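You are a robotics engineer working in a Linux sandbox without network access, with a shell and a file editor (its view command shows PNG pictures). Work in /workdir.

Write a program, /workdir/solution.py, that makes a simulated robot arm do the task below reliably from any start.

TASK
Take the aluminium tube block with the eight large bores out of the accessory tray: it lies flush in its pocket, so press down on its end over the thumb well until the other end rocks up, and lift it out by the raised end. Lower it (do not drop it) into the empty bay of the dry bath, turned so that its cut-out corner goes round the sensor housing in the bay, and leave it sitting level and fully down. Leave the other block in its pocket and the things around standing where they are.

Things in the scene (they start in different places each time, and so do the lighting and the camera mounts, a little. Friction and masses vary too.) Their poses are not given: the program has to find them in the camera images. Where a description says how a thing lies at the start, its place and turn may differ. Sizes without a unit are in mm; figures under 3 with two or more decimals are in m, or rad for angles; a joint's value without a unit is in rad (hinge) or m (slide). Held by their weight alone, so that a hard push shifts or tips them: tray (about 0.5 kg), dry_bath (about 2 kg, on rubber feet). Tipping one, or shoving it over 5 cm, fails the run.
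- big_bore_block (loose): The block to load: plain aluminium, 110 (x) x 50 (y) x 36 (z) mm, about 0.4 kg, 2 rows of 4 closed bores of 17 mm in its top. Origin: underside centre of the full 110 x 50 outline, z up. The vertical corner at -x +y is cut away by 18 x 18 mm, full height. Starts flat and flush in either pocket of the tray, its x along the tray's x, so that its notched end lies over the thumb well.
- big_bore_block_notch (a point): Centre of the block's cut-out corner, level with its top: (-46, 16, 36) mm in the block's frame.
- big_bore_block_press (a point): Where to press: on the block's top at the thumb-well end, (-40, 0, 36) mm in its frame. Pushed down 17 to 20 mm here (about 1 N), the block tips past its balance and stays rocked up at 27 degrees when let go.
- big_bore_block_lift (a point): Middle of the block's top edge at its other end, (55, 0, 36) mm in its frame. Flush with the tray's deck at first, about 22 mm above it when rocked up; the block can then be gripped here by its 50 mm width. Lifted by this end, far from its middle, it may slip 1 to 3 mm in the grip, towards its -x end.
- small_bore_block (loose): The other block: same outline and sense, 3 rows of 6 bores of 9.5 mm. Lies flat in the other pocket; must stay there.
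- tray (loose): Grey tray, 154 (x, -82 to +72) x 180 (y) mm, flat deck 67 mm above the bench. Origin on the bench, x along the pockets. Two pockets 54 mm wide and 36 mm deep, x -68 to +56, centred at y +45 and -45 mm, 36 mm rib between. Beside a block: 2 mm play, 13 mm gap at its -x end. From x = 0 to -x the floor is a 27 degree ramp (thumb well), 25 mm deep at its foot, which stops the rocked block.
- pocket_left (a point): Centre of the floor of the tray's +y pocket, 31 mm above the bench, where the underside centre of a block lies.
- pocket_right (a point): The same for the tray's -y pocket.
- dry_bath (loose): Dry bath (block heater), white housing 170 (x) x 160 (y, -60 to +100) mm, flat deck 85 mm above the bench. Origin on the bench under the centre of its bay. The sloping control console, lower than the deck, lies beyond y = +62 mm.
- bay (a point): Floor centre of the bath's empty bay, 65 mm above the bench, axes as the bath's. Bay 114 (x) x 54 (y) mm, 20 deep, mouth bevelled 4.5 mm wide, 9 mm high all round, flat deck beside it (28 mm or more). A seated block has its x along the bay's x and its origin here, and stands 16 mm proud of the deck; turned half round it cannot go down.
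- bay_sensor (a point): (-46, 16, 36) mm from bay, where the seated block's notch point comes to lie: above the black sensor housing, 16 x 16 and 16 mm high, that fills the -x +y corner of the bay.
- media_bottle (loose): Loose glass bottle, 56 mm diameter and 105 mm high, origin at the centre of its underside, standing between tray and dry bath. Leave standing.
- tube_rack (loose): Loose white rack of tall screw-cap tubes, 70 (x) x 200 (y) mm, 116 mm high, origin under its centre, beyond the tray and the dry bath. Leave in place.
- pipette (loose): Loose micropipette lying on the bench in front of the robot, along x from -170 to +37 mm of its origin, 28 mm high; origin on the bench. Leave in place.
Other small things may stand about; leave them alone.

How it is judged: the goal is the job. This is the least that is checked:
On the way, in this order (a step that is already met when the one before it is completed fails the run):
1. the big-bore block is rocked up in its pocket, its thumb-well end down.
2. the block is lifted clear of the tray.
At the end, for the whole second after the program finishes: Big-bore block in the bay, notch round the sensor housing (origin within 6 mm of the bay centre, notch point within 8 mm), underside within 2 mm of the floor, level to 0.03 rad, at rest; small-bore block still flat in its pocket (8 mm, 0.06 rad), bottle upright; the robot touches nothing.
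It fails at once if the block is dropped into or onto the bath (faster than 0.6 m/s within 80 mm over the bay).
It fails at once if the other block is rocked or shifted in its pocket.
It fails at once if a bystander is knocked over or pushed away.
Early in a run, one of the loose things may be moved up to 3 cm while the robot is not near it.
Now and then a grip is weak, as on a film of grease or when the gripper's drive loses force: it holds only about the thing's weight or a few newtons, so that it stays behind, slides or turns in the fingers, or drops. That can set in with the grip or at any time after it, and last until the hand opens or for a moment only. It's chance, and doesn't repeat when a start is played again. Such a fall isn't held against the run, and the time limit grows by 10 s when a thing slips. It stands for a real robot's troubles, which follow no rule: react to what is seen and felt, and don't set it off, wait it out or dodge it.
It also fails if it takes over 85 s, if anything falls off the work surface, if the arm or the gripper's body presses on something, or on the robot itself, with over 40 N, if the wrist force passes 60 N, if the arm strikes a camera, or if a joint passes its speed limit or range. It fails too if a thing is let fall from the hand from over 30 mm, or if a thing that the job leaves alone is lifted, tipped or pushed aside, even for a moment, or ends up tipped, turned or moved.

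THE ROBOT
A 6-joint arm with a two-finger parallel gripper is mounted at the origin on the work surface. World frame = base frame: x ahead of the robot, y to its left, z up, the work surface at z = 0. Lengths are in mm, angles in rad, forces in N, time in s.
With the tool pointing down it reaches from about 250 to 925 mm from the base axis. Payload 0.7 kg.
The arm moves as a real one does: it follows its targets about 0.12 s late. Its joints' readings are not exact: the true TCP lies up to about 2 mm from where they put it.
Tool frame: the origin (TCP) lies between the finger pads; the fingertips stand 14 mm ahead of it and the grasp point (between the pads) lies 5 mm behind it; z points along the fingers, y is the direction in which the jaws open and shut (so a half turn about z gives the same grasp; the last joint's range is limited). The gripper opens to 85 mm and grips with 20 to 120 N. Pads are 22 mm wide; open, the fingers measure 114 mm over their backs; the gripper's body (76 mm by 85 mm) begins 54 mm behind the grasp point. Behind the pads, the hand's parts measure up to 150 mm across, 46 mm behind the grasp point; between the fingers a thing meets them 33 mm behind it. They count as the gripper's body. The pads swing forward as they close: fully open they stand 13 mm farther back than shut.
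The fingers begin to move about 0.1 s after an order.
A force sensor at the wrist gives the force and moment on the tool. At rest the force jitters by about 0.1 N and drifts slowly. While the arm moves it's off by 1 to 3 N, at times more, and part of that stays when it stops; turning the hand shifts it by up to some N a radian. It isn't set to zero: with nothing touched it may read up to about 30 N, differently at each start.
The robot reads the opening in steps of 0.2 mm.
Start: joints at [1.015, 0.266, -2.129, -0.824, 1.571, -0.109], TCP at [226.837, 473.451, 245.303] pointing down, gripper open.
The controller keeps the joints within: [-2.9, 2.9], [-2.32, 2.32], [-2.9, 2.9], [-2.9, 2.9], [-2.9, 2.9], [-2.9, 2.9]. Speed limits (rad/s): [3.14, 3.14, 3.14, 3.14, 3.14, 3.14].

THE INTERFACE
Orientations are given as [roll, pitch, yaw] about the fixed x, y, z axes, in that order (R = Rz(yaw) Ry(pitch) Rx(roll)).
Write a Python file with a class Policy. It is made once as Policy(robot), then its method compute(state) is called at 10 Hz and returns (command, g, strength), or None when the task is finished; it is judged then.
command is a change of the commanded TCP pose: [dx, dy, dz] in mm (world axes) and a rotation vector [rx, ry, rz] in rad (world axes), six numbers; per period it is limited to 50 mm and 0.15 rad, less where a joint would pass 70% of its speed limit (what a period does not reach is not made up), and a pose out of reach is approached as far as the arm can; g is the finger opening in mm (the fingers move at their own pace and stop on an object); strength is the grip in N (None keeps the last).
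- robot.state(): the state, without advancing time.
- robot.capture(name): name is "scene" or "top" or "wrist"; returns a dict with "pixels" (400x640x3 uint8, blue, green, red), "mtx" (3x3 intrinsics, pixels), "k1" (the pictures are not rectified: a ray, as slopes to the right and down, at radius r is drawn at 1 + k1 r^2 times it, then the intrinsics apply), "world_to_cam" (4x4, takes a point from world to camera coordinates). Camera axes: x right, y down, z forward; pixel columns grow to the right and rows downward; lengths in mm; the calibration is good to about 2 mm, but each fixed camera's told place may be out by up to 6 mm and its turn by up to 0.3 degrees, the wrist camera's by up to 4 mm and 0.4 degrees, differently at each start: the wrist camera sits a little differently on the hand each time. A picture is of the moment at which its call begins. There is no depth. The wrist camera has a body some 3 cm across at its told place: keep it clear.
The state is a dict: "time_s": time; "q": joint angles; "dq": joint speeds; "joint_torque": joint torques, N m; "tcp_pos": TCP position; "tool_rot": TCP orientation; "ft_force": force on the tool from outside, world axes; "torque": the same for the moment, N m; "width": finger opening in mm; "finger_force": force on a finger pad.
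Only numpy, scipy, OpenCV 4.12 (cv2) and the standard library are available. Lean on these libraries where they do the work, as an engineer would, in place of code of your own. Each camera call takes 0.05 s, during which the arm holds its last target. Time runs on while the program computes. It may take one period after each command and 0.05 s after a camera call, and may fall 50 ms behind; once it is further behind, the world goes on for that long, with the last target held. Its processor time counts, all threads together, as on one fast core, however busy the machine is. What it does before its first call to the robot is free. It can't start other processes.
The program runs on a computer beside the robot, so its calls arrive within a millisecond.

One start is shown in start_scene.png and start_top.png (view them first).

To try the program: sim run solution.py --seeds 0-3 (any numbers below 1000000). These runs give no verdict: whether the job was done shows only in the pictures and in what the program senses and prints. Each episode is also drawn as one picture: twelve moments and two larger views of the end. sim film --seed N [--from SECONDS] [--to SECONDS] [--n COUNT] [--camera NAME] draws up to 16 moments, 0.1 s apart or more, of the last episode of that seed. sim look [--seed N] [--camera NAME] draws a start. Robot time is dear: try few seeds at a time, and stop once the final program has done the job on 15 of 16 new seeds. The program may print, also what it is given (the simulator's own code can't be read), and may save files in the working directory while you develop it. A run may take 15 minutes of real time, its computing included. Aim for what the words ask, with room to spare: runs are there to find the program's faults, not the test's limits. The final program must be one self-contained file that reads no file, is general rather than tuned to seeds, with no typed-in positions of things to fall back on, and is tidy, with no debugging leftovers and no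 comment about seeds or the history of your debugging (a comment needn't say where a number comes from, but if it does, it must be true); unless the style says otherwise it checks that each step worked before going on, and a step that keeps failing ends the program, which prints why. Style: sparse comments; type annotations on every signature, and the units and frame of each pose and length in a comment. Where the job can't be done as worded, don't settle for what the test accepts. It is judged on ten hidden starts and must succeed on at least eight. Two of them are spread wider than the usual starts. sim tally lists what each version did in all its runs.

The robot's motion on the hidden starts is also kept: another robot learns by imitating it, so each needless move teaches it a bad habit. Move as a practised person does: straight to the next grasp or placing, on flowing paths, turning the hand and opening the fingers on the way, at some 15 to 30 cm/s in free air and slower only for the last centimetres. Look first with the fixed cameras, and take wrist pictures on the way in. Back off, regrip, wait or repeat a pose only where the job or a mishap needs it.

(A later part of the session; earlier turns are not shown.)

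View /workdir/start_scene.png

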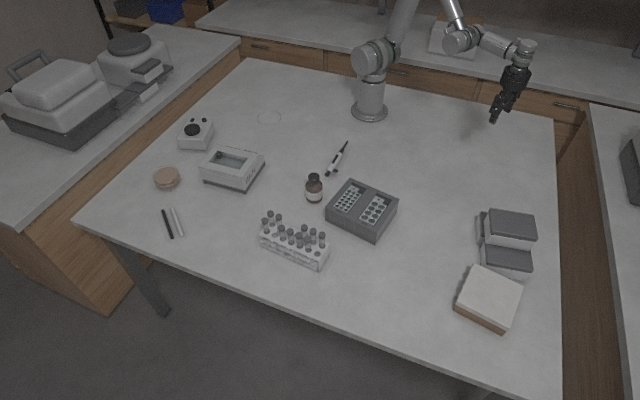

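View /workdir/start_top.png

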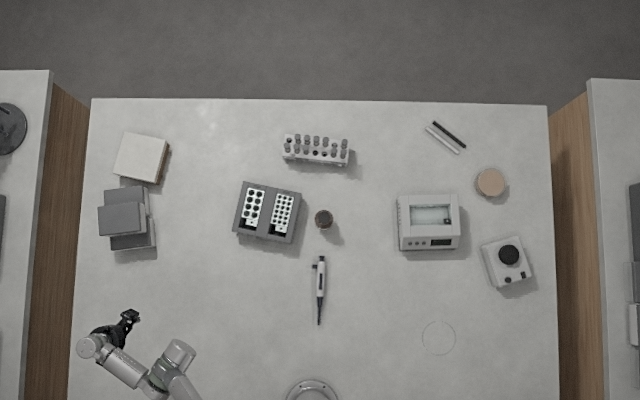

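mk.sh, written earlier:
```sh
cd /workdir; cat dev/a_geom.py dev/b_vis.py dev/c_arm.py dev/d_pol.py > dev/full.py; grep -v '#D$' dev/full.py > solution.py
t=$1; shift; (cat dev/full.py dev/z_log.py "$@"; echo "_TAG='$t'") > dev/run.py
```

```bash
cd /workdir; cat > dev/ed.py <<'E'
class Ed:
    def __init__(s,f): s.f=f;s.s=open(f).read()
    def rep(s,a,b):
        assert a in s.s,a
        s.s=s.s.replace(a,b);s.save()
    def between(s,a,b,new):
        i=s.s.index(a);j=s.s.index(b,i) if b else len(s.s);s.s=s.s[:i]+new+s.s[j:];s.save()
    def save(s): open(s.f,'w').write(s.s)
E
PYTHONPATH=dev python3 - <<'E'
from ed import Ed
e=Ed('dev/b_vis.py')
e.rep('ticks = np.arange(-90, 91) * step','ticks = np.arange(-50, 51) * step')
e.rep('class Bench:','''def novelty(now: View, earlier: Sequence[View], points: Array) -> Array:
    """How much a fixed camera shows around points (mm, world) that is in none of its earlier pictures."""
    changes = [cv2.GaussianBlur(np.abs(detail(now.grey - view.grey)), (0, 0), 1.5) for view in earlier]
    return sample(np.clip((np.min(changes, axis=0) - 0.08) / 0.15, 0, 1), now.project(points))


class Bench:''')
e.rep('''    turned = [guess @ pose(yaw=angle) for angle in np.linspace(-1, 1, 7) * (0.06 + radius / 500)]
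    return search(view, model, turned, box(steps, steps, (0,)), (5, 5, 1, 0.002, 0.002, 0.05))''','''    turned = [pose(*guess[:2, 3], yaw=yaw_of(guess) + angle) for angle in np.linspace(-1, 1, 7) * (0.06 + radius / 500)]
    return search(view, model, turned, box(steps, steps, (0,)), (5, 5, 0.3, 0.001, 0.001, 0.05))''')
e.rep('''    def risk(''','''    def supports(self, block: Array) -> bool:
        """Whether the block could lie at a pose (mm, world): not afloat, and not sunk except in a pocket or the bay."""
        points = apply(block, BLOCK_EDGES[:, :3])
        sunk = points[:, 2] < self.floor(points, -5) - 12
        return bool((points[:, 2] - self.floor(points, 5)).min() < 18 and points[:, 2].min() > -12
                    and (not sunk.any() or block[2, 2] > 0.3 or block[2, 0] > 0.8))

    def risk(''')
e=Ed('dev/d_pol.py')
e.rep('''                self.bath_seen = False
''','''                self.bath_seen = False
                self.earlier = {"top": [top], "scene": [View(self.robot.capture("scene"))]}
''')
e.rep('''        bath, score = match(View(self.robot.capture("top")), BATH''','''        for name, views in self.earlier.items():
            views[1:] = [View(self.robot.capture(name))]
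        bath, score = match(self.earlier["top"][1], BATH''')
e.between('        arm.opening = 85\n','    # Moving','''        arm.opening = 85
        heading = yaw_of(arm.goal)
        arm.aim(self.viewpoint(centre, heading))
        yield from self.follow(-1)
        for spot in self.new_things(centre):
            yield from self.travel(self.viewpoint(spot, heading), 85)
            yield from self.follow(-1)
            view = self.wrist_view()
            view.hide(apply(self.bench.tray @ pose(0, -self.pocket_y, 31), box((-52, 52), (-22, 22), (36,))))
            found = [settle_block(view, guess) for guess in block_candidates(view, spot, self.bench.floor)]
            found = [(block, score) for block, score in found if score > 4 and self.bench.supports(block)]
            note("found", spot, best_of(found, 3))  #D
            if found:
                return best_of(found)[0][0]
        raise Failure("the block is nowhere to be seen")

    def viewpoint(self, spot: Array, heading: float) -> Array:
        # TCP pose (mm, world) whose camera looks down on a spot (mm, world), at about a heading (rad)
        options = [pose(*spot[:2], 215, yaw=heading + turn) @ pose(-40) @ DOWN for turn in (0, -0.8, 0.8, -1.6, 1.6)]
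        return next(filter(reachable, options), options[0])

    def new_things(self, centre: Array) -> list[Array]:
        """Places (mm, world) near centre (mm, world) where both fixed cameras show something new, clearest first."""
        points = PLAN + (self.bench.floor(PLAN) + 25)[..., None] * UP
        top, scene = (novelty(View(self.robot.capture(name)), views, points) for name, views in self.earlier.items())
        both = cv2.GaussianBlur((top + 0.05) * (scene + 0.15), (0, 0), 5)
        both *= np.exp(-(norm((PLAN - centre)[..., :2], axis=-1) / 300) ** 2)
        both *= np.clip(norm((PLAN - self.pocket()[:3, 3])[..., :2], axis=-1) / 90, 0.4, 1)
        spots = []
        for _ in range(4):
            spots.append(PLAN.reshape(-1, 3)[both.argmax()])
            note("new", spots[-1], float(both.max()))  #D
            both[norm(PLAN - spots[-1], axis=-1) < 75] = 0
        return spots

''')
e.rep('''                    yield from self.travel(self.pocket(ROCKED) @ pose(z=24) @ END_GRIP, READY)
''','''                    yield from self.travel(self.pocket(ROCKED) @ pose(-30, 0, 40) @ END_GRIP, READY)
                    yield from self.follow()
''')
e.rep('''        arm.aim(block @ END_GRIP, 70, 3, 6)''','''        arm.aim(block @ pose(z=24) @ END_GRIP, 130, 3)
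        arm.aim(block @ END_GRIP, 70, 3, 6)''')
e.rep('if self.held and arm.width < self.held[0] - 7:','if self.held and (arm.width < thickness(self.grip) - 10 or max(arm.squeeze, self.held[1]) < 0.3):')
e.rep('max(arm.width, thickness(grip) - 4), arm.squeeze','arm.width, arm.squeeze')
e.rep('''        arm.aim(pose(z=max(0, 165 - arm.goal[2, 3])) @ arm.goal)
        yield from self.follow(-1)
''','''        arm.aim(pose(z=max(0, 165 - arm.goal[2, 3])) @ arm.goal)
        yield from self.follow(3)
        arm.aim(pose(*-35 * arm.goal[:2, 0]) @ arm.goal)
        yield from self.follow()
''')
e.rep('''                arm.halt()
                yield arm.command()
''','''                arm.halt()
                for _ in range(4):
                    yield arm.command()
''')
e.rep('''            try:
                if self.fits_bay(self.grip):''','''            try:
                if attempt:
                    self.see_grip(self.wrist_view())
                if self.fits_bay(self.grip):''')
e.rep('for _ in range(5):','for attempt in range(5):')
e.rep('''        hand, slack = self.arm.hand, (2''','''        if self.arm.width < thickness(self.grip) - 10 or self.arm.squeeze < 0.3:
            raise Mishap("it slipped out of the fingers")
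        hand, slack = self.arm.hand, (2''')
e.between('                if self.held and (arm.width < thickness','                if norm(jolt','')
e.rep('''            if arm.width < 40:
                raise Mishap("it stayed behind")
''','')
e.rep('if arm.width > 40:','if isinstance(trouble, Slip):')
e.rep('''        self.held, arm.opening = None, max(arm.opening, READY)''','''        arm.halt()
        self.held, arm.opening = None, max(arm.opening, READY)''')
E
echo "_PLAN={56:(1,49.93,14),688:(20,49.95,5),1702:(20,52,2),347:(19,49.9,4),226:(19,52,2),24:(14,49.95,5)}" > dev/plan.py
sed -i 's/^import pickle as _pk.*/&\nimport warnings as _w; _w.simplefilter("ignore")/' dev/z_log.py
sh dev/mk.sh e dev/tamper.py dev/plan.py; sim run dev/run.py --seeds 1,2,3,4,5,8 | grep -v -E ' (survey|pocket) ' | cut -c1-260
```

```text
seed 1: ran (77.93 s, 14.78 s of it while the program computed)
  peaks (forces smoothed over 0.04 s; joint_speed as a share of its limit): {'wrist_N': 5.08, 'joint_speed': 0.56}
  printed:
    3.1 tray [ 424.9 -218.2    0.1    0.     0.    11.4] 0.83
    3.9 tray [ 415.1 -220.1    0.     0.     0.    11.4] 1.00
    4.1 tray [ 414.9 -220.1   -0.1    0.     0.    11.4] 1.00
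    5.9 tray [ 414.8 -220.    -0.    -0.     0.    11.3] 1.00
    5.9 rocked [-1.2  0.   0.   0.   0.   0.4] 0.60
    6.5 bath top [628.8 272.2  -0.    0.    0.   84.1] 0.59 [  4.02 -11.22]
    7.5   swing [46.4 -1.2 34.4  1.8 74.7  1.6] 0.93 3.98 0.64
    7.5 grip [46.4 -1.2 34.4  1.8 74.7  1.6] 0.66 (47.37 92.94)
    Looking for the block: it moved in the fingers.
    10.2 homes (1.30 0.77 2.04 0.00)
    11.3 new [ 314 -184    0] 0.46
    11.3 new [ 402 -164    0] 0.37
    11.3 new [ 214 -180    0] 0.36
    11.3 new [ 166 -240    0] 0.27
    12.5 found [ 314 -184    0] (([ 369.8 -207.2  116.   -84.7   27.8  104.1] 5.73))
    12.5 choose [-28.3  -1.7  18.  -90.    0.  105. ] -23.54
    15.9 closer [ 373.  -213.7  112.2   78.1  -52.5  -69.2] 1.90
    Looking for the block: it is not where it seemed to be.
    17.0 homes (0.31 -0.64 1.49 -0.57)
    18.6 new [ 310 -204    0] 0.74
    18.6 new [ 210 -180    0] 0.37
    18.6 new [ 402 -164    0] 0.36
    18.6 new [ 470 -196    0] 0.12
    19.4 found [ 310 -204    0] (([ 377.7 -208.3  130.2   56.3  -70.  -130.5] 6.55) ([ 353.7 -192.7   46.6   24.9  -75.6 -103.3] 6.42) ([ 353.4 -193.3   49.1   24.6  -75.6 -102.9] 5.98))
    19.4 choose [31.5  0.  18.  -0.  90.   0. ] -21.83
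    21.6 closer [ 373.3 -211.5  116.2  -17.9  -59.5  -65.2] 2.11
    Looking for the block: it is not where it seemed to be.
    22.8 homes (0.49 1.41 1.93 0.00)
    23.7 new [ 310 -200    0] 0.74
    23.7 new [ 222 -172    0] 0.38
    23.7 new [ 398 -164    0] 0.37
    23.7 new [ 286 -128    0] 0.26
    24.5 found [ 310 -200    0] (([ 349.7 -180.4  138.   -94.   -75.  -161.7] 7.97) ([ 370.8 -282.2   97.5  173.6  -84.9  105.5] 4.60))
    24.5 choose [ 14.4   0.   30.4   0.  -45.  180. ] -13.86
    27.4 closer [ 354.2 -207.2  111.1   17.    54.9  107.1] -0.31
    Looking for the block: it is not where it seemed to be.
    28.4 homes (0.44 -0.57 1.24 -0.12)
    29.9 new [ 310 -196    0] 0.74
    29.9 new [ 210 -180    0] 0.38
    29.9 new [ 398 -164    0] 0.36
    29.9 new [ 250 -244    0] 0.13
    30.8 found [ 310 -196    0] (([ 353.9 -179.1  137.7  -91.   -74.  -164.9] 8.01) ([ 377.6 -184.7  101.7  -73.8   13.5   15.4] 7.08))
    30.8 choose [ 14.4   0.   30.4   0.  -45.  180. ] -13.77
    33.7 closer [ 361.2 -186.   133.4 -161.3  -57.3  -99.8] -0.06
    Looking for the block: it is not where it seemed to be.
    34.7 homes (0.32 -0.50 1.19 0.28)
    36.3 new [ 306 -196    0] 0.76
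    36.3 new [ 210 -180    0] 0.38
    36.3 new [ 398 -164    0] 0.36
    36.3 new [ 338 -264    0] 0.13
    37.1 found [ 306 -196    0] (([ 372.  -173.5  102.    90.8  -15.6   13.5] 7.09) ([ 349.9 -212.2  132.8   20.3  -77.1  -98.9] 6.49) ([ 358.8 -168.2  113.  -174.1  -77.9  -83.8] 4.90))
    37.1 choose [ 30.7   3.3  18.  -90.    0.  -60. ] -23.93
    40.3 closer [ 379.8 -171.5   85.3   88.2  -44.5   12.7] 4.17
    40.3 choose [ 31.5   0.   18.  -90.   -0.  -90. ] -22.65
    40.8 closer [ 380.8 -170.6   85.1   85.1  -46.7   15.3] 3.29
    Looking for the block: the fingers missed it.
    44.2 homes (0.22 0.67 1.88 0.00)
    45.7 new [ 310 -200    0] 0.71
    45.7 new [ 402 -164    0] 0.38
    45.7 new [ 210 -180    0] 0.32
    45.7 new [ 310 -124    0] 0.24
    46.6 found [ 310 -200    0] (([ 367.  -207.4   91.8  -87.1    8.8  101.9] 6.41) ([ 368.4 -210.8  107.2  -87.1    8.8  101.9] 6.40) ([ 369.5 -170.7  111.9  -87.3  -61.1 -170.9] 6.37))
    46.6 choose [-34.4 -12.4  18.  -90.    0.  135. ] -24.76
    49.8 closer [ 366.1 -207.2   72.5   83.6   31.2  -81.9] 4.81
    49.8 choose [-10.4  12.4  18.  -90.    0.   45. ] -22.65
    51.5 closer [ 366.9 -206.2   80.4   84.2    8.   -79.3] 6.89
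    51.5 choose [-10.4  12.4  18.  -90.    0.   45. ] -23.34
    52.4 closer [ 367.5 -211.5   75.9  -83.1   20.6  104.3] 4.39
    Looking for the block: it looks different each time.
    53.5 homes (0.67 -0.01 1.59 0.00)
    54.9 new [ 310 -200    0] 0.74
    54.9 new [ 222 -172    0] 0.41
    54.9 new [ 398 -164    0] 0.37
    54.9 new [ 286 -128    0] 0.29
    55.7 found [ 310 -200    0] (([ 376.7 -185.1  100.7  -73.4   12.3   15.1] 7.16) ([ 349.2 -179.7  138.3  -97.1  -75.7 -160.2] 7.14) ([ 373.6 -173.8  107.2   90.6  -23.3   11.9] 6.92))
    55.7 choose [-34.4 -12.4  18.  -90.    0.  135. ] -24.75
    59.1 closer [ 383.5 -183.8  101.4  -73.9    5.9   13.4] 4.20
    Looking for the block: the fingers missed it.
    62.4 homes (2.34 0.37 1.04 2.04)
    63.9 new [ 210 -204    0] 0.69
    63.9 new [ 314 -172    0] 0.52
    63.9 new [ 150 -252    0] 0.40
    63.9 new [ 402 -164    0] 0.39
    65.2 found [ 210 -204    0] ()
    66.8 found [ 314 -172    0] (([ 365.8 -176.1  109.6  -89.3   29.1   11.8] 6.38) ([ 352.2 -193.6  121.7 -152.3  -86.8   72.9] 5.53) ([ 367.4 -162.3   97.5   78.4  -12.4    8.3] 5.32))
    66.8 choose [-34.4 -12.4  18.  -90.    0.  135. ] -23.68
    69.0 closer [ 365.5 -140.2  124.   -92.1  -51.3 -166.9] 4.30
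    69.0 choose [31.3 -1.7 18.  90.   0.  75. ] -22.40
    69.6 closer [ 371.7 -176.6  124.1   86.9  -49.3 -166. ] 7.05
    69.6 choose [ 30.7   3.3  18.  -90.    0.  -60. ] -22.51
    70.3 closer [ 369.1 -177.8  114.7   79.2  -75.  -157.9] 6.87
    Looking for the block: it looks different each time.
    71.5 homes (2.45 2.90 2.43 -0.39)
    72.3 new [ 202 -180    0] 0.48
    72.3 new [ 310 -168    0] 0.46
    72.3 new [ 402 -160    0] 0.36
    72.3 new [ 150 -236    0] 0.19
    73.5 found [ 202 -180    0] ()
    75.2 found [ 310 -168    0] (([ 373.3 -190.8  103.1 -102.1  -77.5   22.3] 6.91) ([ 373.7 -161.4  108.2  -71.9  -13.6 -173.1] 5.55) ([ 363.2 -162.3  101.9   78.9   -6.8    7.2] 5.51))
    Stopped: the block is still not seated after nine grips.
    log data/run_e_226.pkl
seed 2: ran (75.09 s, 13.44 s of it while the program computed)
  peaks (forces smoothed over 0.04 s; joint_speed as a share of its limit): {'wrist_N': 12.88, 'joint_speed': 0.58}
  printed:
    1.8 tray [527.  226.4  -0.1  -0.    0.    1.9] 0.94
    2.4 tray [526.  227.1  -0.3  -0.    0.    2.2] 0.91
    4.1 tray [526.5 227.4  -0.1  -0.   -0.    2.1] 0.97
    4.1 rocked [-1.   0.2 -0.   0.  -0.   0.3] 0.82
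    4.8 bath top [ 647.5 -157.9   -0.     0.     0.    59.5] 0.69 [-6.74 -2.44]
    5.3 TAMPER 49.93 14
    5.8   swing [71.2 -0.5 33.9  1.5 74.   1.6] 0.80 5.23 0.23
    5.8 grip [71.2 -0.5 33.9  1.5 74.   1.6] 0.45 (49.85 1.54)
    Looking for the block: it moved in the fingers.
    8.5 homes (0.89 -1.84 0.06 -0.25)
    9.7 new [558 276   0] 1.07
    9.7 new [610 220   0] 0.95
    9.7 new [482 260   0] 0.92
    9.7 new [442 156   0] 0.91
    10.7 found [558 276   0] (([530.6 272.5 105.2 -72.8 -61.8 161.7] 7.62) ([504.6 200.1  94.4 -95.9  -2.9   1.2] 4.59) ([521.  200.6  94.6 -96.2  -0.    1. ] 4.51))
    10.7 choose [ 14.4   0.   30.4   0.  -45.  180. ] -14.00
    14.0 closer [ 540.2  277.1   93.4 -101.3  -46.9 -177.9] 1.01
    Looking for the block: it is not where it seemed to be.
    15.2 homes (-0.70 -1.82 -1.01 0.00)
    16.7 new [522 280   0] 1.17
    16.7 new [438 172   0] 0.99
    16.7 new [590 248   0] 0.92
    16.7 new [414 244   0] 0.90
    17.5 found [522 280   0] (([478.8 340.   60.6 156.8 -78.3 -69.1] 6.24) ([523.7 229.2  88.5  76.9   8.8  -6.1] 4.35))
    17.5 choose [ 31.5  -0.   18.  180.  -90.    0. ] -21.58
    19.9 closer [ 480.9  341.1   65.9 -170.1   67.1   98.8] 6.67
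    19.9 choose [-28.3   0.   16.3 180.  -75.  180. ] -21.72
    20.4 closer [475.2 337.9  75.1 169.5 -66.6 -81.5] 7.13
    20.4 choose [ 31.3  -0.   16.3 180.  -75.    0. ] -21.89
    20.9 closer [478.1 310.9  43.8 -52.4 -53.8 -34.4] 3.08
    Looking for the block: it looks different each time.
    22.1 homes (-0.28 -0.28 -0.25 0.00)
    22.8 new [514 292   0] 1.16
    22.8 new [426 260   0] 0.93
    22.8 new [582 260   0] 0.91
    22.8 new [578 336   0] 0.67
    23.6 found [514 292   0] (([505.  261.6 116.  -63.2 -82.9  63.4] 4.52) ([517.4 272.9 106.9 -87.4 -10.1 175.8] 4.35) ([ 515.9  258.7  104.2 -173.2  -10.4  177.5] 4.20))
    23.6 choose [14.4  0.  30.4 -0.  45.   0. ] -14.06
    27.2 closer [ 472.9  262.2  104.1 -153.1   68.7 -157.8] 3.38
    27.2 choose [-28.5   0.   18.    0.  -90.    0. ] -21.67
    28.9 closer [513.6 255.8 103.6   2.1 -52.7  -5.4] 6.91
    28.9 choose [ 6.5  0.  34.9 -0.  15.   0. ] -2.29
    30.6 closer [ 488.2  259.9  109.1 -173.8   67.7 -177.8] 4.30
    Looking for the block: it looks different each time.
    31.8 homes (0.51 -1.80 1.00 -0.39)
    33.1 new [514 284   0] 1.17
    33.1 new [454 236   0] 0.99
    33.1 new [586 260   0] 0.93
    33.1 new [442 160   0] 0.93
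    33.9 found [514 284   0] (([ 512.5  205.3  137.7 -107.7  -61.2   10.6] 7.53) ([485.6 339.2  57.6 153.6 -83.6 -66.3] 6.79) ([531.4 234.6  95.5 -72.9   9.8 178.5] 6.69))
    33.9 choose [31.5 -0.  18.  90.   0.  90. ] -22.10
    36.4 closer [520.  194.7 119.4  88.4  48.3 178.6] 6.44
    36.4 choose [ -10.4   12.4   18.    90.    -0.  -135. ] -22.18
    37.5 closer [524.9 189.4 125.8  66.7  75.9 154.6] 6.88
    37.5 choose [-26.6   0.   22.6  -0.  -45.   -0. ] -14.35
    39.5 closer [518.1 218.6 112.1  55.6 -42.6  36. ] 1.22
    Looking for the block: it is not where it seemed to be.
    40.7 homes (0.97 -1.24 -0.53 0.00)
    42.1 new [534 280   0] 1.15
    42.1 new [438 172   0] 0.96
    42.1 new [598 240   0] 0.95
    42.1 new [466 248   0] 0.95
    43.0 found [534 280   0] (([538.6 209.1 123.5 164.6 -72.8  99.9] 7.41) ([535.9 241.1  95.4   3.6  65.8 -90.3] 7.23) ([546.  203.2 105.4 106.2  11.5 178. ] 6.71))
    43.0 choose [ 31.5  -0.   18.  180.  -90.    0. ] -21.74
    45.2 closer [ 531.4  208.4  104.1 -136.7  -56.8   37. ] 7.91
    45.2 choose [ 31.5  -0.   18.  180.  -90.    0. ] -22.22
    46.3 closer [ 533.1  212.   102.  -137.2  -42.3   32.8] 7.61
    46.3 choose [ 31.5  -0.   18.  180.  -90.    0. ] -22.75
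    47.1 closer [ 528.6  217.9  104.5 -140.8  -31.    28.8] 6.89
    Looking for the block: the fingers missed it.
    50.5 homes (-0.62 -0.56 0.40 0.19)
    52.3 new [530 280   0] 1.16
    52.3 new [462 244   0] 0.97
    52.3 new [598 248   0] 0.94
    52.3 new [406 184   0] 0.94
    53.1 found [530 280   0] (([ 518.   216.3  140.9 -145.1  -70.3   50.3] 8.46) ([518.3 241.7  94.4 -32.1 -61.5 121.5] 7.45) ([ 513.2  205.9  106.8 -106.4   -4.9   -4. ] 7.31))
    53.1 choose [ 31.5  -0.   18.  180.  -90.    0. ] -21.77
    55.4 closer [ 517.8  222.   132.8 -125.4  -44.4   23.1] 1.75
    Looking for the block: it is not where it seemed to be.
    56.5 homes (0.79 -1.91 -0.77 0.00)
    57.5 new [530 280   0] 1.17
    57.5 new [402 192   0] 0.94
    57.5 new [462 248   0] 0.94
    57.5 new [598 248   0] 0.92
    58.3 found [530 280   0] (([518.4 241.5  93.8 -32.2 -61.5 121.3] 7.71) ([486.6 338.5  54.   17.3 -87.6  70.1] 7.21) ([ 514.2  206.4  109.  -106.4   -8.5   -2.8] 7.13))
    58.3 choose [10.8  0.  33.2 -0.  30.  -0. ] -12.93
    60.9 closer [513.1 263.3  84.1 167.8  83.6  74.5] 6.51
    60.9 choose [-28.5   0.   18.  180.   90.    0. ] -21.24
    62.0 closer [512.8 268.7  69.9  61.6  59.9 -30.6] 8.08
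    62.0 choose [-34.4   0.   30.4  -0.   45.  180. ] -20.01
    63.2 closer [505.6 232.8  80.9  91.8 -79.  174.6] 4.38
    Looking for the block: it looks different each time.
    64.4 homes (0.16 -1.58 -0.44 0.00)
    65.7 new [518 280   0] 1.17
    65.7 new [438 164   0] 1.01
    65.7 new [590 256   0] 0.96
    65.7 new [454 240   0] 0.96
    66.5 found [518 280   0] (([524.1 242.9  97.8  -9.5 -65.7  96.2] 8.84) ([ 527.7  206.7  117.9 -178.6  -73.2   85.6] 8.70) ([502.  337.7  53.7 -78.7 -76.7 166.5] 6.18))
    66.5 choose [10.8  0.  33.2 -0.  30.  -0. ] -12.78
    69.0 closer [523.6 212.8 127.  -23.4 -82.8 -69.2] 1.67
    Looking for the block: it is not where it seemed to be.
    70.2 homes (1.37 -2.35 0.13 0.00)
    71.5 new [526 280   0] 1.13
    71.5 new [438 188   0] 1.03
    71.5 new [614 204   0] 0.90
    71.5 new [374 148   0] 0.86
    72.4 found [526 280   0] (([522.5 244.7 101.8   3.8 -66.   81.5] 8.95) ([ 525.7  212.7  132.1 -131.3  -64.8   32.9] 7.95) ([506.2 338.3  71.9 -79.4 -76.9 167.3] 6.33))
    Stopped: the block is still not seated after nine grips.
    log data/run_e_56.pkl
seed 3: ran (77.19 s, 4.89 s of it while the program computed)
  peaks (forces smoothed over 0.04 s; joint_speed as a share of its limit): {'wrist_N': 17.08, 'joint_speed': 0.55}
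  printed:
    2.8 tray [ 566.4 -172.3   -0.5    0.     0.    -2.2] 0.80
    3.4 tray [ 565.9 -171.9   -0.3    0.    -0.    -2.8] 0.88
    5.1 tray [ 565.6 -172.5   -0.1    0.     0.    -2.6] 0.98
    5.1 rocked [-0.7 -0.4 -0.   0.  -0.   0.2] 0.79
    5.8 bath top [606.3 227.6  -0.    0.    0.   67. ] 0.61 [-1.31  3.38]
    6.8 grip [46.6 -0.2 37.3 -0.   1.3 -0.1] 0.72 (47.37 93.06)
    8.2 TAMPER 49.95 5
    8.4   swing [52.  -1.7 24.9 -0.2 57.  -0.4] 0.83 3.66 1.13
    8.4 grip [52.  -1.7 24.9 -0.2 57.  -0.4] 0.52 (50.04 1.52)
    Placing the block anew: it moved in the fingers.
    Looking for the block: it slipped out of the fingers.
    10.0 homes (0.65 -0.21 -0.20 0.44)
    10.8 new [574  92   0] 0.91
    10.8 new [454  84   0] 0.74
    10.8 new [518  40   0] 0.53
    10.8 new [510 136   0] 0.43
    11.6 found [574  92   0] (([520.3  80.5  65.4  88.  -71.7 171.6] 7.85) ([516.9  81.1  64.6  87.2 -78.4 172.4] 7.46) ([558.3 116.4  97.   82.   -4.9 157.2] 7.07))
    11.6 choose [48.5 -0.  18.  90.   0.  90. ] -27.39
    14.1 closer [521.3  81.9  66.3  92.5 -67.1 166.2] 2.14
    Looking for the block: it is not where it seemed to be.
    15.2 homes (0.78 0.47 -0.96 1.80)
    16.2 new [490  64   0] 0.86
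    16.2 new [458 132   0] 0.77
    16.2 new [534 128   0] 0.75
    16.2 new [566  60   0] 0.45
    17.0 found [490  64   0] (([512.6 123.5  18.4 -95.8   1.6 168.5] 8.95) ([514.4 153.9  60.6 128.  -69.3 -48. ] 6.08) ([501.9 122.3  66.2 -38.9  70.5 122.1] 5.72))
    17.0 choose [  25.   -17.5   18.   -90.     0.  -180. ] -89.18
    18.6 closer [504.1  86.6  17.8 -86.6   0.  -11.3] 6.40
    18.6 choose [-26.5 -16.9  18.   90.    0.  -15. ] -86.98
    19.3 closer [510.1 120.6  22.  -90.8  -2.2 168.9] 8.46
    19.3 choose [  42.   -17.5   18.   -90.     0.  -180. ] -70.06
    20.1 closer [510.3 120.5  21.9 -91.4  -1.4 168.7] 5.02
    22.3 spot ([730. 158.  25. -90.   0. 180.] -3.36)
    23.9 grip [  42.7  -16.3   18.3  -89.9    0.3 -179.8] 0.94 (34.19 90.54)
    26.9 placed [ 0.5  0.1 -0.5  0.1 -0.9 -0. ] 0.92
    26.9 choose [   2.    -6.5   18.   -90.     0.  -180. ] -29.90
    27.5 closer [ 729.7  156.9   20.7  -86.4   -2.3 -179.4] 8.57
    29.7 spot ([730. 158.  25. -90.   0. 180.] -1.35)
    30.5   swing [-19.   -8.   17.  -89.8  -0.1 105.2] 0.83 3.18 1.96
    30.5 grip [-19.   -8.   17.  -89.8  -0.1 105.2] 0.67 (34.95 89.07)
< truncated lines 260-339 >
...570  56   0] 0.52
    17.5 new [318  12   0] 0.51
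    18.3 found [530  -8   0] (([558.5  21.7  61.3 129.6  87.1  21.2] 5.58) ([ 539.6  -29.2   45.9  -37.8  -84.1 -172.6] 5.17))
    18.3 choose [-28.5  -0.   18.  -90.    0.   90. ] -21.00
    19.8 closer [567.9  20.1  88.5 -95.1  81.7 157. ] 6.56
    19.8 choose [-27.7   3.3  18.  -90.    0.   60. ] -23.39
    21.1 closer [571.    8.3  87.8 -44.7 -66.5 110.3] 2.72
    21.1 choose [ 50.8   0.   33.2   0.  -30.  180. ] -15.57
    22.9 closer [566.3  13.2  82.5  81.4  79.7 -38.3] 0.34
    Looking for the block: it is not where it seemed to be.
    24.0 homes (1.02 0.85 -1.05 0.00)
    25.5 new [542 -12   0] 1.12
    25.5 new [406 -60   0] 0.81
    25.5 new [482  64   0] 0.80
    25.5 new [466 -12   0] 0.80
    26.2 found [542 -12   0] ()
    28.1 found [406 -60   0] (([486.3 -16.8  58.5 127.1 -69.3 -59.2] 4.48) ([ 486.   -18.4   64.1 -127.9   70.3  120.1] 4.29) ([424.6 -15.9  19.8 -69.8 -11.8 -24.1] 4.24))
    28.1 choose [ 31.5  -0.   18.  180.  -90.    0. ] -21.83
    29.9 closer [ 490.7  -18.    42.9 -155.2  -65.3 -129.2] 2.40
    Looking for the block: it is not where it seemed to be.
    31.0 homes (0.05 0.58 -0.81 0.00)
    32.1 new [506 -20   0] 1.13
    32.1 new [570  20   0] 0.75
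    32.1 new [ 322 -108    0] 0.68
    32.1 new [502  56   0] 0.60
    32.9 found [506 -20   0] (([517.8 -32.9  42.6 171.2  -3.7 161.6] 4.21) ([522.1 -19.7  14.5  90.1   1.4 -23.7] 4.05))
    32.9 choose [  2.    0.    0.5 180.    0.  180. ] -34.04
    35.7 closer [503.4 -22.5  31.4 176.8  30.4 156.7] 2.71
    35.7 choose [-30.8   0.    2.8 180.  -30.  180. ] -38.58
    36.3 closer [ 505.5  -18.1    9.1 -178.3   14.7  157.3] 3.06
    36.3 choose [-26.5   0.    1.1 180.  -15.  180. ] -50.45
    36.9 closer [502.6 -20.  -12.4 165.9  45.  150.9] 3.15
    Looking for the block: it looks different each time.
    38.3 homes (0.76 0.40 -1.22 0.00)
    39.1 new [526 -24   0] 1.15
    39.1 new [454 -48   0] 1.06
    39.1 new [502  48   0] 0.91
    39.1 new [266 -28   0] 0.51
    39.8 found [526 -24   0] (([566.7  17.5  58.5 154.2 -84.1 -88.7] 6.79) ([560.9  17.5  67.1 140.9  83.7  32.7] 4.01))
    39.8 choose [ 42.5   0.   18.  -90.   -0.  -90. ] -21.81
    41.4 closer [ 560.9   21.7   47.3 -103.3   70.1  148. ] 6.15
    41.4 choose [-37.2  -8.8  18.  -90.    0.  120. ] -23.12
    42.1 closer [558.1  23.7  44.3 -98.8  62.2 158.8] 5.02
    Looking for the block: the fingers missed it.
    45.7 homes (1.27 -0.07 -0.45 -0.02)
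    46.5 new [526 -16   0] 1.17
    46.5 new [494  52   0] 0.87
    46.5 new [450 -12   0] 0.53
    46.5 new [570  48   0] 0.52
    47.3 found [526 -16   0] (([ 566.2   20.8   58.3 -161.7   86.3   91.4] 6.50))
    47.3 choose [-38.9  -4.5  18.  -90.    0.  105. ] -22.58
    48.8 closer [561.5  23.   44.5 -87.   64.4 166. ] 3.93
    48.8 choose [-34.4 -12.4  18.  -90.    0.  135. ] -25.56
    49.4 closer [ 543.1  -17.9   73.6 -150.    84.6  -84.5] 2.20
    Looking for the block: it is not where it seemed to be.
    50.5 homes (0.25 -0.01 -0.38 -0.50)
    51.5 new [526 -12   0] 1.18
    51.5 new [490  56   0] 0.89
    51.5 new [566  52   0] 0.57
    51.5 new [302  16   0] 0.49
    52.3 found [526 -12   0] (([ 552.8   24.2   64.6 -136.2   85.8  116.9] 7.05) ([ 560.6   21.2   70.8 -129.8  -85.4 -159.6] 4.35))
    52.3 choose [-28.5  -0.   18.  -90.    0.   90. ] -21.05
    53.8 closer [ 556.1   25.2   63.2 -118.5  -86.4 -166.8] 5.69
    53.8 choose [ 31.5   0.   18.  -90.   -0.  -90. ] -21.18
    54.4 closer [554.6  27.   56.1 -99.1 -82.8 175.2] 5.92
    Looking for the block: the fingers missed it.
    58.0 homes (0.51 0.24 -0.70 -0.08)
    58.7 new [526 -12   0] 1.18
    58.7 new [494  56   0] 0.86
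    58.7 new [570  52   0] 0.54
    58.7 new [450  -8   0] 0.50
    59.5 found [526 -12   0] (([ 559.1   22.6   65.1 -118.6  -84.8 -170.1] 6.29))
    59.5 choose [ 31.5   0.   18.  -90.   -0.  -90. ] -21.27
    61.0 closer [573.6  17.9  94.9 173.5 -87.6 -99. ] 7.13
    61.0 choose [ 46.6   0.   22.6   0.  -45.  180. ] -15.52
    63.0 closer [ 579.4   12.7   99.4 -163.7  -45.  -126. ] 5.95
    63.0 choose [ 58.9  -0.   13.5 180.  -75.    0. ] -24.16
    64.0 closer [ 567.1   -7.3   77.4    7.7  -49.4 -115. ] 1.60
    Looking for the block: it is not where it seemed to be.
    65.1 homes (0.69 0.65 -0.87 0.00)
    66.3 new [534  -4   0] 1.15
    66.3 new [462 -28   0] 0.93
    66.3 new [478  72   0] 0.73
    66.3 new [398 -68   0] 0.73
    67.2 found [534  -4   0] (([546.2  23.9  69.1 129.5  85.   22.6] 5.74) ([566.6  33.9  77.1  67.5   6.4 162.7] 4.74))
    Stopped: the block is still not seated after nine grips.
    log data/run_e_1702.pkl
seed 5: ran (40.63 s, 6.08 s of it while the program computed)
  peaks (forces smoothed over 0.04 s; joint_speed as a share of its limit): {'wrist_N': 20.44, 'joint_speed': 0.41}
  printed:
    3.0 tray [ 433.3 -271.2   -0.2    0.    -0.    -2.4] 0.96
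    3.5 tray [ 433.4 -271.2   -0.2    0.     0.    -2.6] 1.00
    5.2 tray [ 433.4 -271.1   -0.3    0.     0.    -2.5] 0.98
    5.2 rocked [-1.1  0.2 -0.  -0.  -0.   0.2] 0.82
    5.9 bath top [495.2 171.1  -0.   -0.    0.   58.6] 0.61 [ 1.48 -1.17]
    6.9 grip [46.  -0.1 37.2  0.1  0.7  0. ] 0.78 (47.37 92.84)
    8.2 TAMPER 49.90 4
    8.4   swing [67.1  0.2 43.2 -0.  65.7  0. ] 0.89 5.35 1.60
    8.4 grip [67.1  0.2 43.2 -0.  65.7  0. ] 0.48 (49.85 3.05)
    Placing the block anew: it moved in the fingers.
    Looking for the block: it slipped out of the fingers.
    10.1 homes (0.71 -0.16 -0.60 -0.44)
    10.8 new [542  60   0] 0.88
    10.8 new [618  68   0] 0.58
    10.8 new [510 -56   0] 0.55
    10.8 new [574  -8   0] 0.47
    11.9 found [542  60   0] (([495.7 113.   70.3  65.1 -75.   -7.2] 7.60) ([536.4  81.9  23.7  90.1   7.   37.2] 6.89) ([549.2 107.7 114.1 -70.7  -5.3  57.7] 6.43))
    11.9 choose [46.6  0.  22.6 -0.  45.   0. ] -15.11
    14.6 closer [500.4 109.1  67.  117.  -87.1 -59.6] 4.05
    14.6 choose [54.4  0.  30.4 -0.  45.   0. ] -15.65
    15.3 closer [480.2  79.9  63.2   2.4  86.3  61.3] 3.34
    15.3 choose [-39.5   0.   18.    0.  -90.    0. ] -21.65
    16.7 closer [ 480.8   77.3   71.6 -169.5  -74.5   47.1] 2.95
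    Looking for the block: it looks different each time.
    17.9 homes (0.00 0.00 0.00 0.61)
    18.6 new [530  60   0] 1.00
    18.6 new [594 100   0] 0.78
    18.6 new [282 -40   0] 0.55
    18.6 new [594  20   0] 0.49
    19.4 found [530  60   0] (([ 503.4  125.   137.9 -124.3  -75.9  -88. ] 6.31) ([ 513.1  133.7  100.4  -96.2   -0.4 -124.9] 5.67) ([ 515.2  134.1  105.8  -95.1    0.6 -125.9] 5.06))
    19.4 choose [ 31.5   0.   18.  -90.   -0.  -90. ] -21.57
    21.5 closer [ 502.9  131.3  120.  -103.7  -61.9 -109. ] 6.77
    21.5 choose [ 31.5   0.   18.  -90.   -0.  -90. ] -22.04
    22.4 closer [505.6 140.2 110.1  95.2  42.2  61.9] 7.98
    22.4 choose [-10.4  12.4  18.  -90.    0.   45. ] -22.24
    23.4 closer [ 507.8  145.3   91.4  -93.   -61.2 -119.2] 8.53
    Looking for the block: it looks different each time.
    24.5 homes (0.00 0.00 0.00 1.32)
    25.3 new [562  84   0] 1.08
    25.3 new [322   4   0] 0.57
    25.3 new [570   8   0] 0.50
    25.3 new [494  52   0] 0.40
    26.2 found [562  84   0] (([572.9  66.1  19.2 -87.1   0.7  37.4] 8.59) ([ 553.7   92.8   19.3  -85.5    1.9 -142.8] 7.70) ([472.7 158.5  64.6 136.1 -65.9  14.6] 7.10))
    26.2 choose [  50.8  -15.2   18.   -90.     0.  -150. ] -97.93
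    31.4 closer [569.8  65.3  19.4 -85.3   0.7  37.1] 8.53
    Looking for the block: the hand ran into something.
    34.8 homes (-0.07 -0.05 0.00 -0.05)
    36.1 new [598  92   0] 1.09
    36.1 new [530  60   0] 0.97
    36.1 new [422  12   0] 0.82
    36.1 new [450 120   0] 0.64
    36.9 found [598  92   0] (([ 549.6   95.9   19.1  -88.     1.8 -145.1] 7.14) ([ 522.4  139.9  121.9 -166.5  -80.6  -45.3] 6.18) ([540.1 118.4  85.3 -71.    8.6  59.8] 6.09))
    36.9 choose [-30.8 -15.2  18.   90.    0.  -30. ] -136.78
    39.2 closer [550.6  92.4  18.9  80.8  -0.2  34.8] 5.60
    Stopped: the block lies where the fingers cannot get at it.
    log data/run_e_347.pkl
seed 8: ran (73.09 s, 13.34 s of it while the program computed)
  peaks (forces smoothed over 0.04 s; joint_speed as a share of its limit): {'wrist_N': 5.09, 'joint_speed': 0.5}
  printed:
    1.4 tray [518.  311.9  -0.2   0.   -0.   33. ] 0.92
    2.0 tray [516.6 313.2  -0.2   0.    0.   33. ] 0.90
    3.7 tray [517.  313.5  -0.    0.    0.   33.1] 0.97
    3.7 rocked [-1.3 -0.5 -0.   0.  -0.   0.4] 0.90
    4.4 bath top [ 475.7 -116.2   -0.     0.    -0.    81.2] 0.50 [-1.76  2.59]
    5.4 grip [46.5  0.1 37.  -0.   0.7  0. ] 0.80 (47.37 92.97)
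    6.2 TAMPER 49.95 5
    6.4   swing [47.1  0.5 36.7 -0.2  8.  -0.1] 0.88 2.84 2.09
    6.4 grip [47.1  0.5 36.7 -0.2  8.  -0.1] 0.65 (50.04 1.42)
    Placing the block anew: it moved in the fingers.
    Looking for the block: it slipped out of the fingers.
    8.0 homes (1.57 1.86 1.64 0.00)
    8.9 new [542 276   0] 1.08
    8.9 new [574 344   0] 0.53
    8.9 new [406 316   0] 0.51
    8.9 new [466 268   0] 0.46
    9.8 found [542 276   0] (([490.6 344.7 121.5 104.   -4.5  31.8] 7.80) ([490.4 251.   33.6 -67.6   4.2 124.9] 7.73) ([460.7 337.3  81.9 133.4 -69.   -8.3] 7.63))
    9.8 choose [ 29.6   4.6  18.  -90.    0.  -45. ] -24.13
    12.5 closer [491.  349.9 113.3 104.2  36.5  41.6] 1.11
    Looking for the block: it is not where it seemed to be.
    13.6 homes (1.44 0.37 0.25 -0.67)
    15.1 new [558 288   0] 1.11
    15.1 new [490 256   0] 0.79
    15.1 new [550 364   0] 0.52
    15.1 new [294 260   0] 0.48
    15.9 found [558 288   0] (([ 504.2  356.   115.6 -104.3   20.4 -152. ] 8.08) ([490.4 345.3 122.  104.3  20.   38.1] 7.67) ([ 628.9  340.9   61.3  159.9  -85.6 -126.3] 5.74))
    15.9 choose [-37.2  -8.8  18.  -90.    0.  120. ] -23.98
    18.5 closer [509.8 363.6 108.9 102.8 -34.1  25.7] 6.33
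    18.5 choose [ 31.3   1.7  18.  -90.    0.  -75. ] -23.03
    19.0 closer [ 514.3  371.    96.6  -97.7   -1.1 -146.6] 5.98
    19.0 choose [   2.    -6.5   18.   -90.     0.  -180. ] -30.20
    20.3 closer [ 529.4  340.7   91.8   84.9  -39.1 -143.9] 3.37
    Looking for the block: it looks different each time.
    21.4 homes (1.28 0.35 1.85 0.00)
    22.2 new [562 292   0] 1.07
    22.2 new [494 260   0] 0.81
    22.2 new [418 264   0] 0.55
    22.2 new [298 300   0] 0.51
    23.1 found [562 292   0] (([ 505.3  355.9  116.3 -105.    19.3 -152. ] 8.25) ([524.9 332.1 111.5 -65.2 -12.9  27.2] 5.69) ([ 631.1  336.6   70.3 -137.3  -85.6  171.4] 5.53))
    23.1 choose [-37.2  -8.8  18.  -90.    0.  120. ] -23.98
    25.8 closer [ 505.6  361.8  102.1 -104.3   33.7 -154.7] 7.73
    25.8 choose [-28.3  -1.7  18.  -90.    0.  105. ] -22.90
    26.3 closer [498.5 362.   87.1  98.9 -24.3  29.6] 7.36
    26.3 choose [ 30.7   3.3  18.  -90.    0.  -60. ] -23.38
    26.9 closer [ 493.1  361.6   68.5  -95.9   33.6 -149.9] 7.73
    Looking for the block: it looks different each time.
    28.0 homes (1.55 1.57 1.58 -0.66)
    29.4 new [562 292   0] 1.08
    29.4 new [494 260   0] 0.83
    29.4 new [550 368   0] 0.52
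    29.4 new [302 292   0] 0.51
    30.3 found [562 292   0] (([ 631.9  336.2   55.3  147.5  -86.4 -113.6] 5.37) ([631.5 335.4  76.1 101.2  72.5 -45.7] 4.87) ([ 515.6  347.1  125.2  165.5  -19.5 -141.9] 4.42))
    30.3 choose [  57.2   -8.8   18.   -90.     0.  -120. ] -34.05
    33.5 closer [ 603.9  310.8   61.  -122.3  -85.4  -24.5] 2.34
    Looking for the block: it is not where it seemed to be.
    34.6 homes (0.63 0.15 -1.61 0.00)
    35.9 new [562 292   0] 1.10
    35.9 new [494 260   0] 0.77
    35.9 new [430 312   0] 0.52
    35.9 new [550 368   0] 0.47
    36.8 found [562 292   0] (([488.6 339.5 121.2 108.2  -5.5  31.3] 7.67) ([545.4 296.4  94.7 -34.6  67.6  86.5] 5.64) ([ 627.5  338.7   76.2 -108.6  -54.4  138.6] 5.38))
    36.8 choose [ 29.6   4.6  18.   90.    0.  135. ] -24.61
    40.1 closer [478.4 347.7 102.3  97.5 -15.   30.9] 7.16
    40.1 choose [ 30.7   3.3  18.  -90.    0.  -60. ] -24.67
    43.6 closer [480.4 351.   82.7  99.1 -33.6  28.1] 5.43
    43.6 choose [ 31.3   1.7  18.  -90.    0.  -75. ] -23.03
    44.1 closer [ 477.5  351.1   74.1  -94.    28.2 -148.7] 7.49
    Looking for the block: it looks different each time.
    45.2 homes (1.43 1.09 2.38 -0.29)
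    46.8 new [558 288   0] 1.08
    46.8 new [490 256   0] 0.77
    46.8 new [546 364   0] 0.51
    46.8 new [278 280   0] 0.50
    47.6 found [558 288   0] (([ 631.7  336.6   60.6 -152.1  -85.4 -174.5] 5.44) ([ 505.8  342.2  119.   164.8  -25.3 -140.3] 4.79))
    47.6 choose [57.2  0.  26.8 -0.  60.   0. ] -32.09
    50.2 closer [ 628.   339.5   76.4  172.4  -84.9 -139.6] 6.05
    Looking for the block: the fingers missed it.
    53.6 homes (-0.07 -0.16 0.05 0.00)
    54.9 new [562 292   0] 1.08
    54.9 new [494 260   0] 0.88
    54.9 new [422 284   0] 0.64
    54.9 new [550 368   0] 0.48
    55.8 found [562 292   0] (([ 505.4  356.   117.2 -104.8   19.4 -151.8] 7.71) ([627.4 340.4  80.6 -99.2 -71.7 132.1] 5.69))
    55.8 choose [-37.2  -8.8  18.  -90.    0.  120. ] -23.98
    58.5 closer [ 505.3  361.6  102.2 -104.1   33.8 -154.6] 7.62
    58.5 choose [-28.3  -1.7  18.  -90.    0.  105. ] -22.89
    59.0 closer [ 513.8  370.7   95.8  -98.    -1.9 -146.4] 5.95
    59.0 choose [   2.    -6.5   18.   -90.     0.  -180. ] -30.22
    60.2 closer [ 503.4  367.7   78.2  -93.8   -7.4 -146.3] 8.53
    Looking for the block: it looks different each time.
    61.4 homes (1.68 0.92 1.88 0.00)
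    62.1 new [562 292   0] 1.07
    62.1 new [494 260   0] 0.81
    62.1 new [418 260   0] 0.51
    62.1 new [546 368   0] 0.51
    63.0 found [562 292   0] (([ 505.1  356.1  115.2 -104.9   19.4 -152. ] 8.05) ([ 633.2  334.7   55.5  170.1  -86.8 -136.5] 5.84) ([632.6 335.6  47.6 121.1  84.1 -26.9] 5.40))
    63.0 choose [-37.2  -8.8  18.  -90.    0.  120. ] -23.97
    65.7 closer [ 507.3  362.7  103.2 -104.2   33.6 -154.6] 7.62
    65.7 choose [-28.3  -1.7  18.  -90.    0.  105. ] -22.90
    66.2 closer [ 517.4  373.3   93.8  -98.     1.5 -146.9] 6.60
    66.2 choose [-34.4 -12.4  18.  -90.    0.  135. ] -27.38
    66.8 closer [ 517.4  376.7   78.5  -94.6   14.7 -147.8] 7.44
    Looking for the block: it looks different each time.
    67.9 homes (1.37 1.45 1.02 0.27)
    69.5 new [566 300   0] 1.08
    69.5 new [502 260   0] 0.88
    69.5 new [426 280   0] 0.70
    69.5 new [322 300   0] 0.55
    70.3 found [566 300   0] (([ 506.   358.1  115.4 -103.4   18.2 -151.1] 7.92) ([493.6 350.7 112.6 102.7   6.4  34.5] 7.75) ([ 516.8  349.5  124.1  166.3  -22.  -141.6] 4.25))
    Stopped: the block is still not seated after nine grips.
    log data/run_e_24.pkl
seed 1 drawn, picture: /workdir/pics/film_36_1.png
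seed 2 drawn, picture: /workdir/pics/film_36_2.png
seed 3 drawn, picture: /workdir/pics/film_36_3.png
seed 4 drawn, picture: /workdir/pics/film_36_4.png
seed 5 drawn, picture: /workdir/pics/film_36_5.png
seed 8 drawn, picture: /workdir/pics/film_36_8.png
6 run
```

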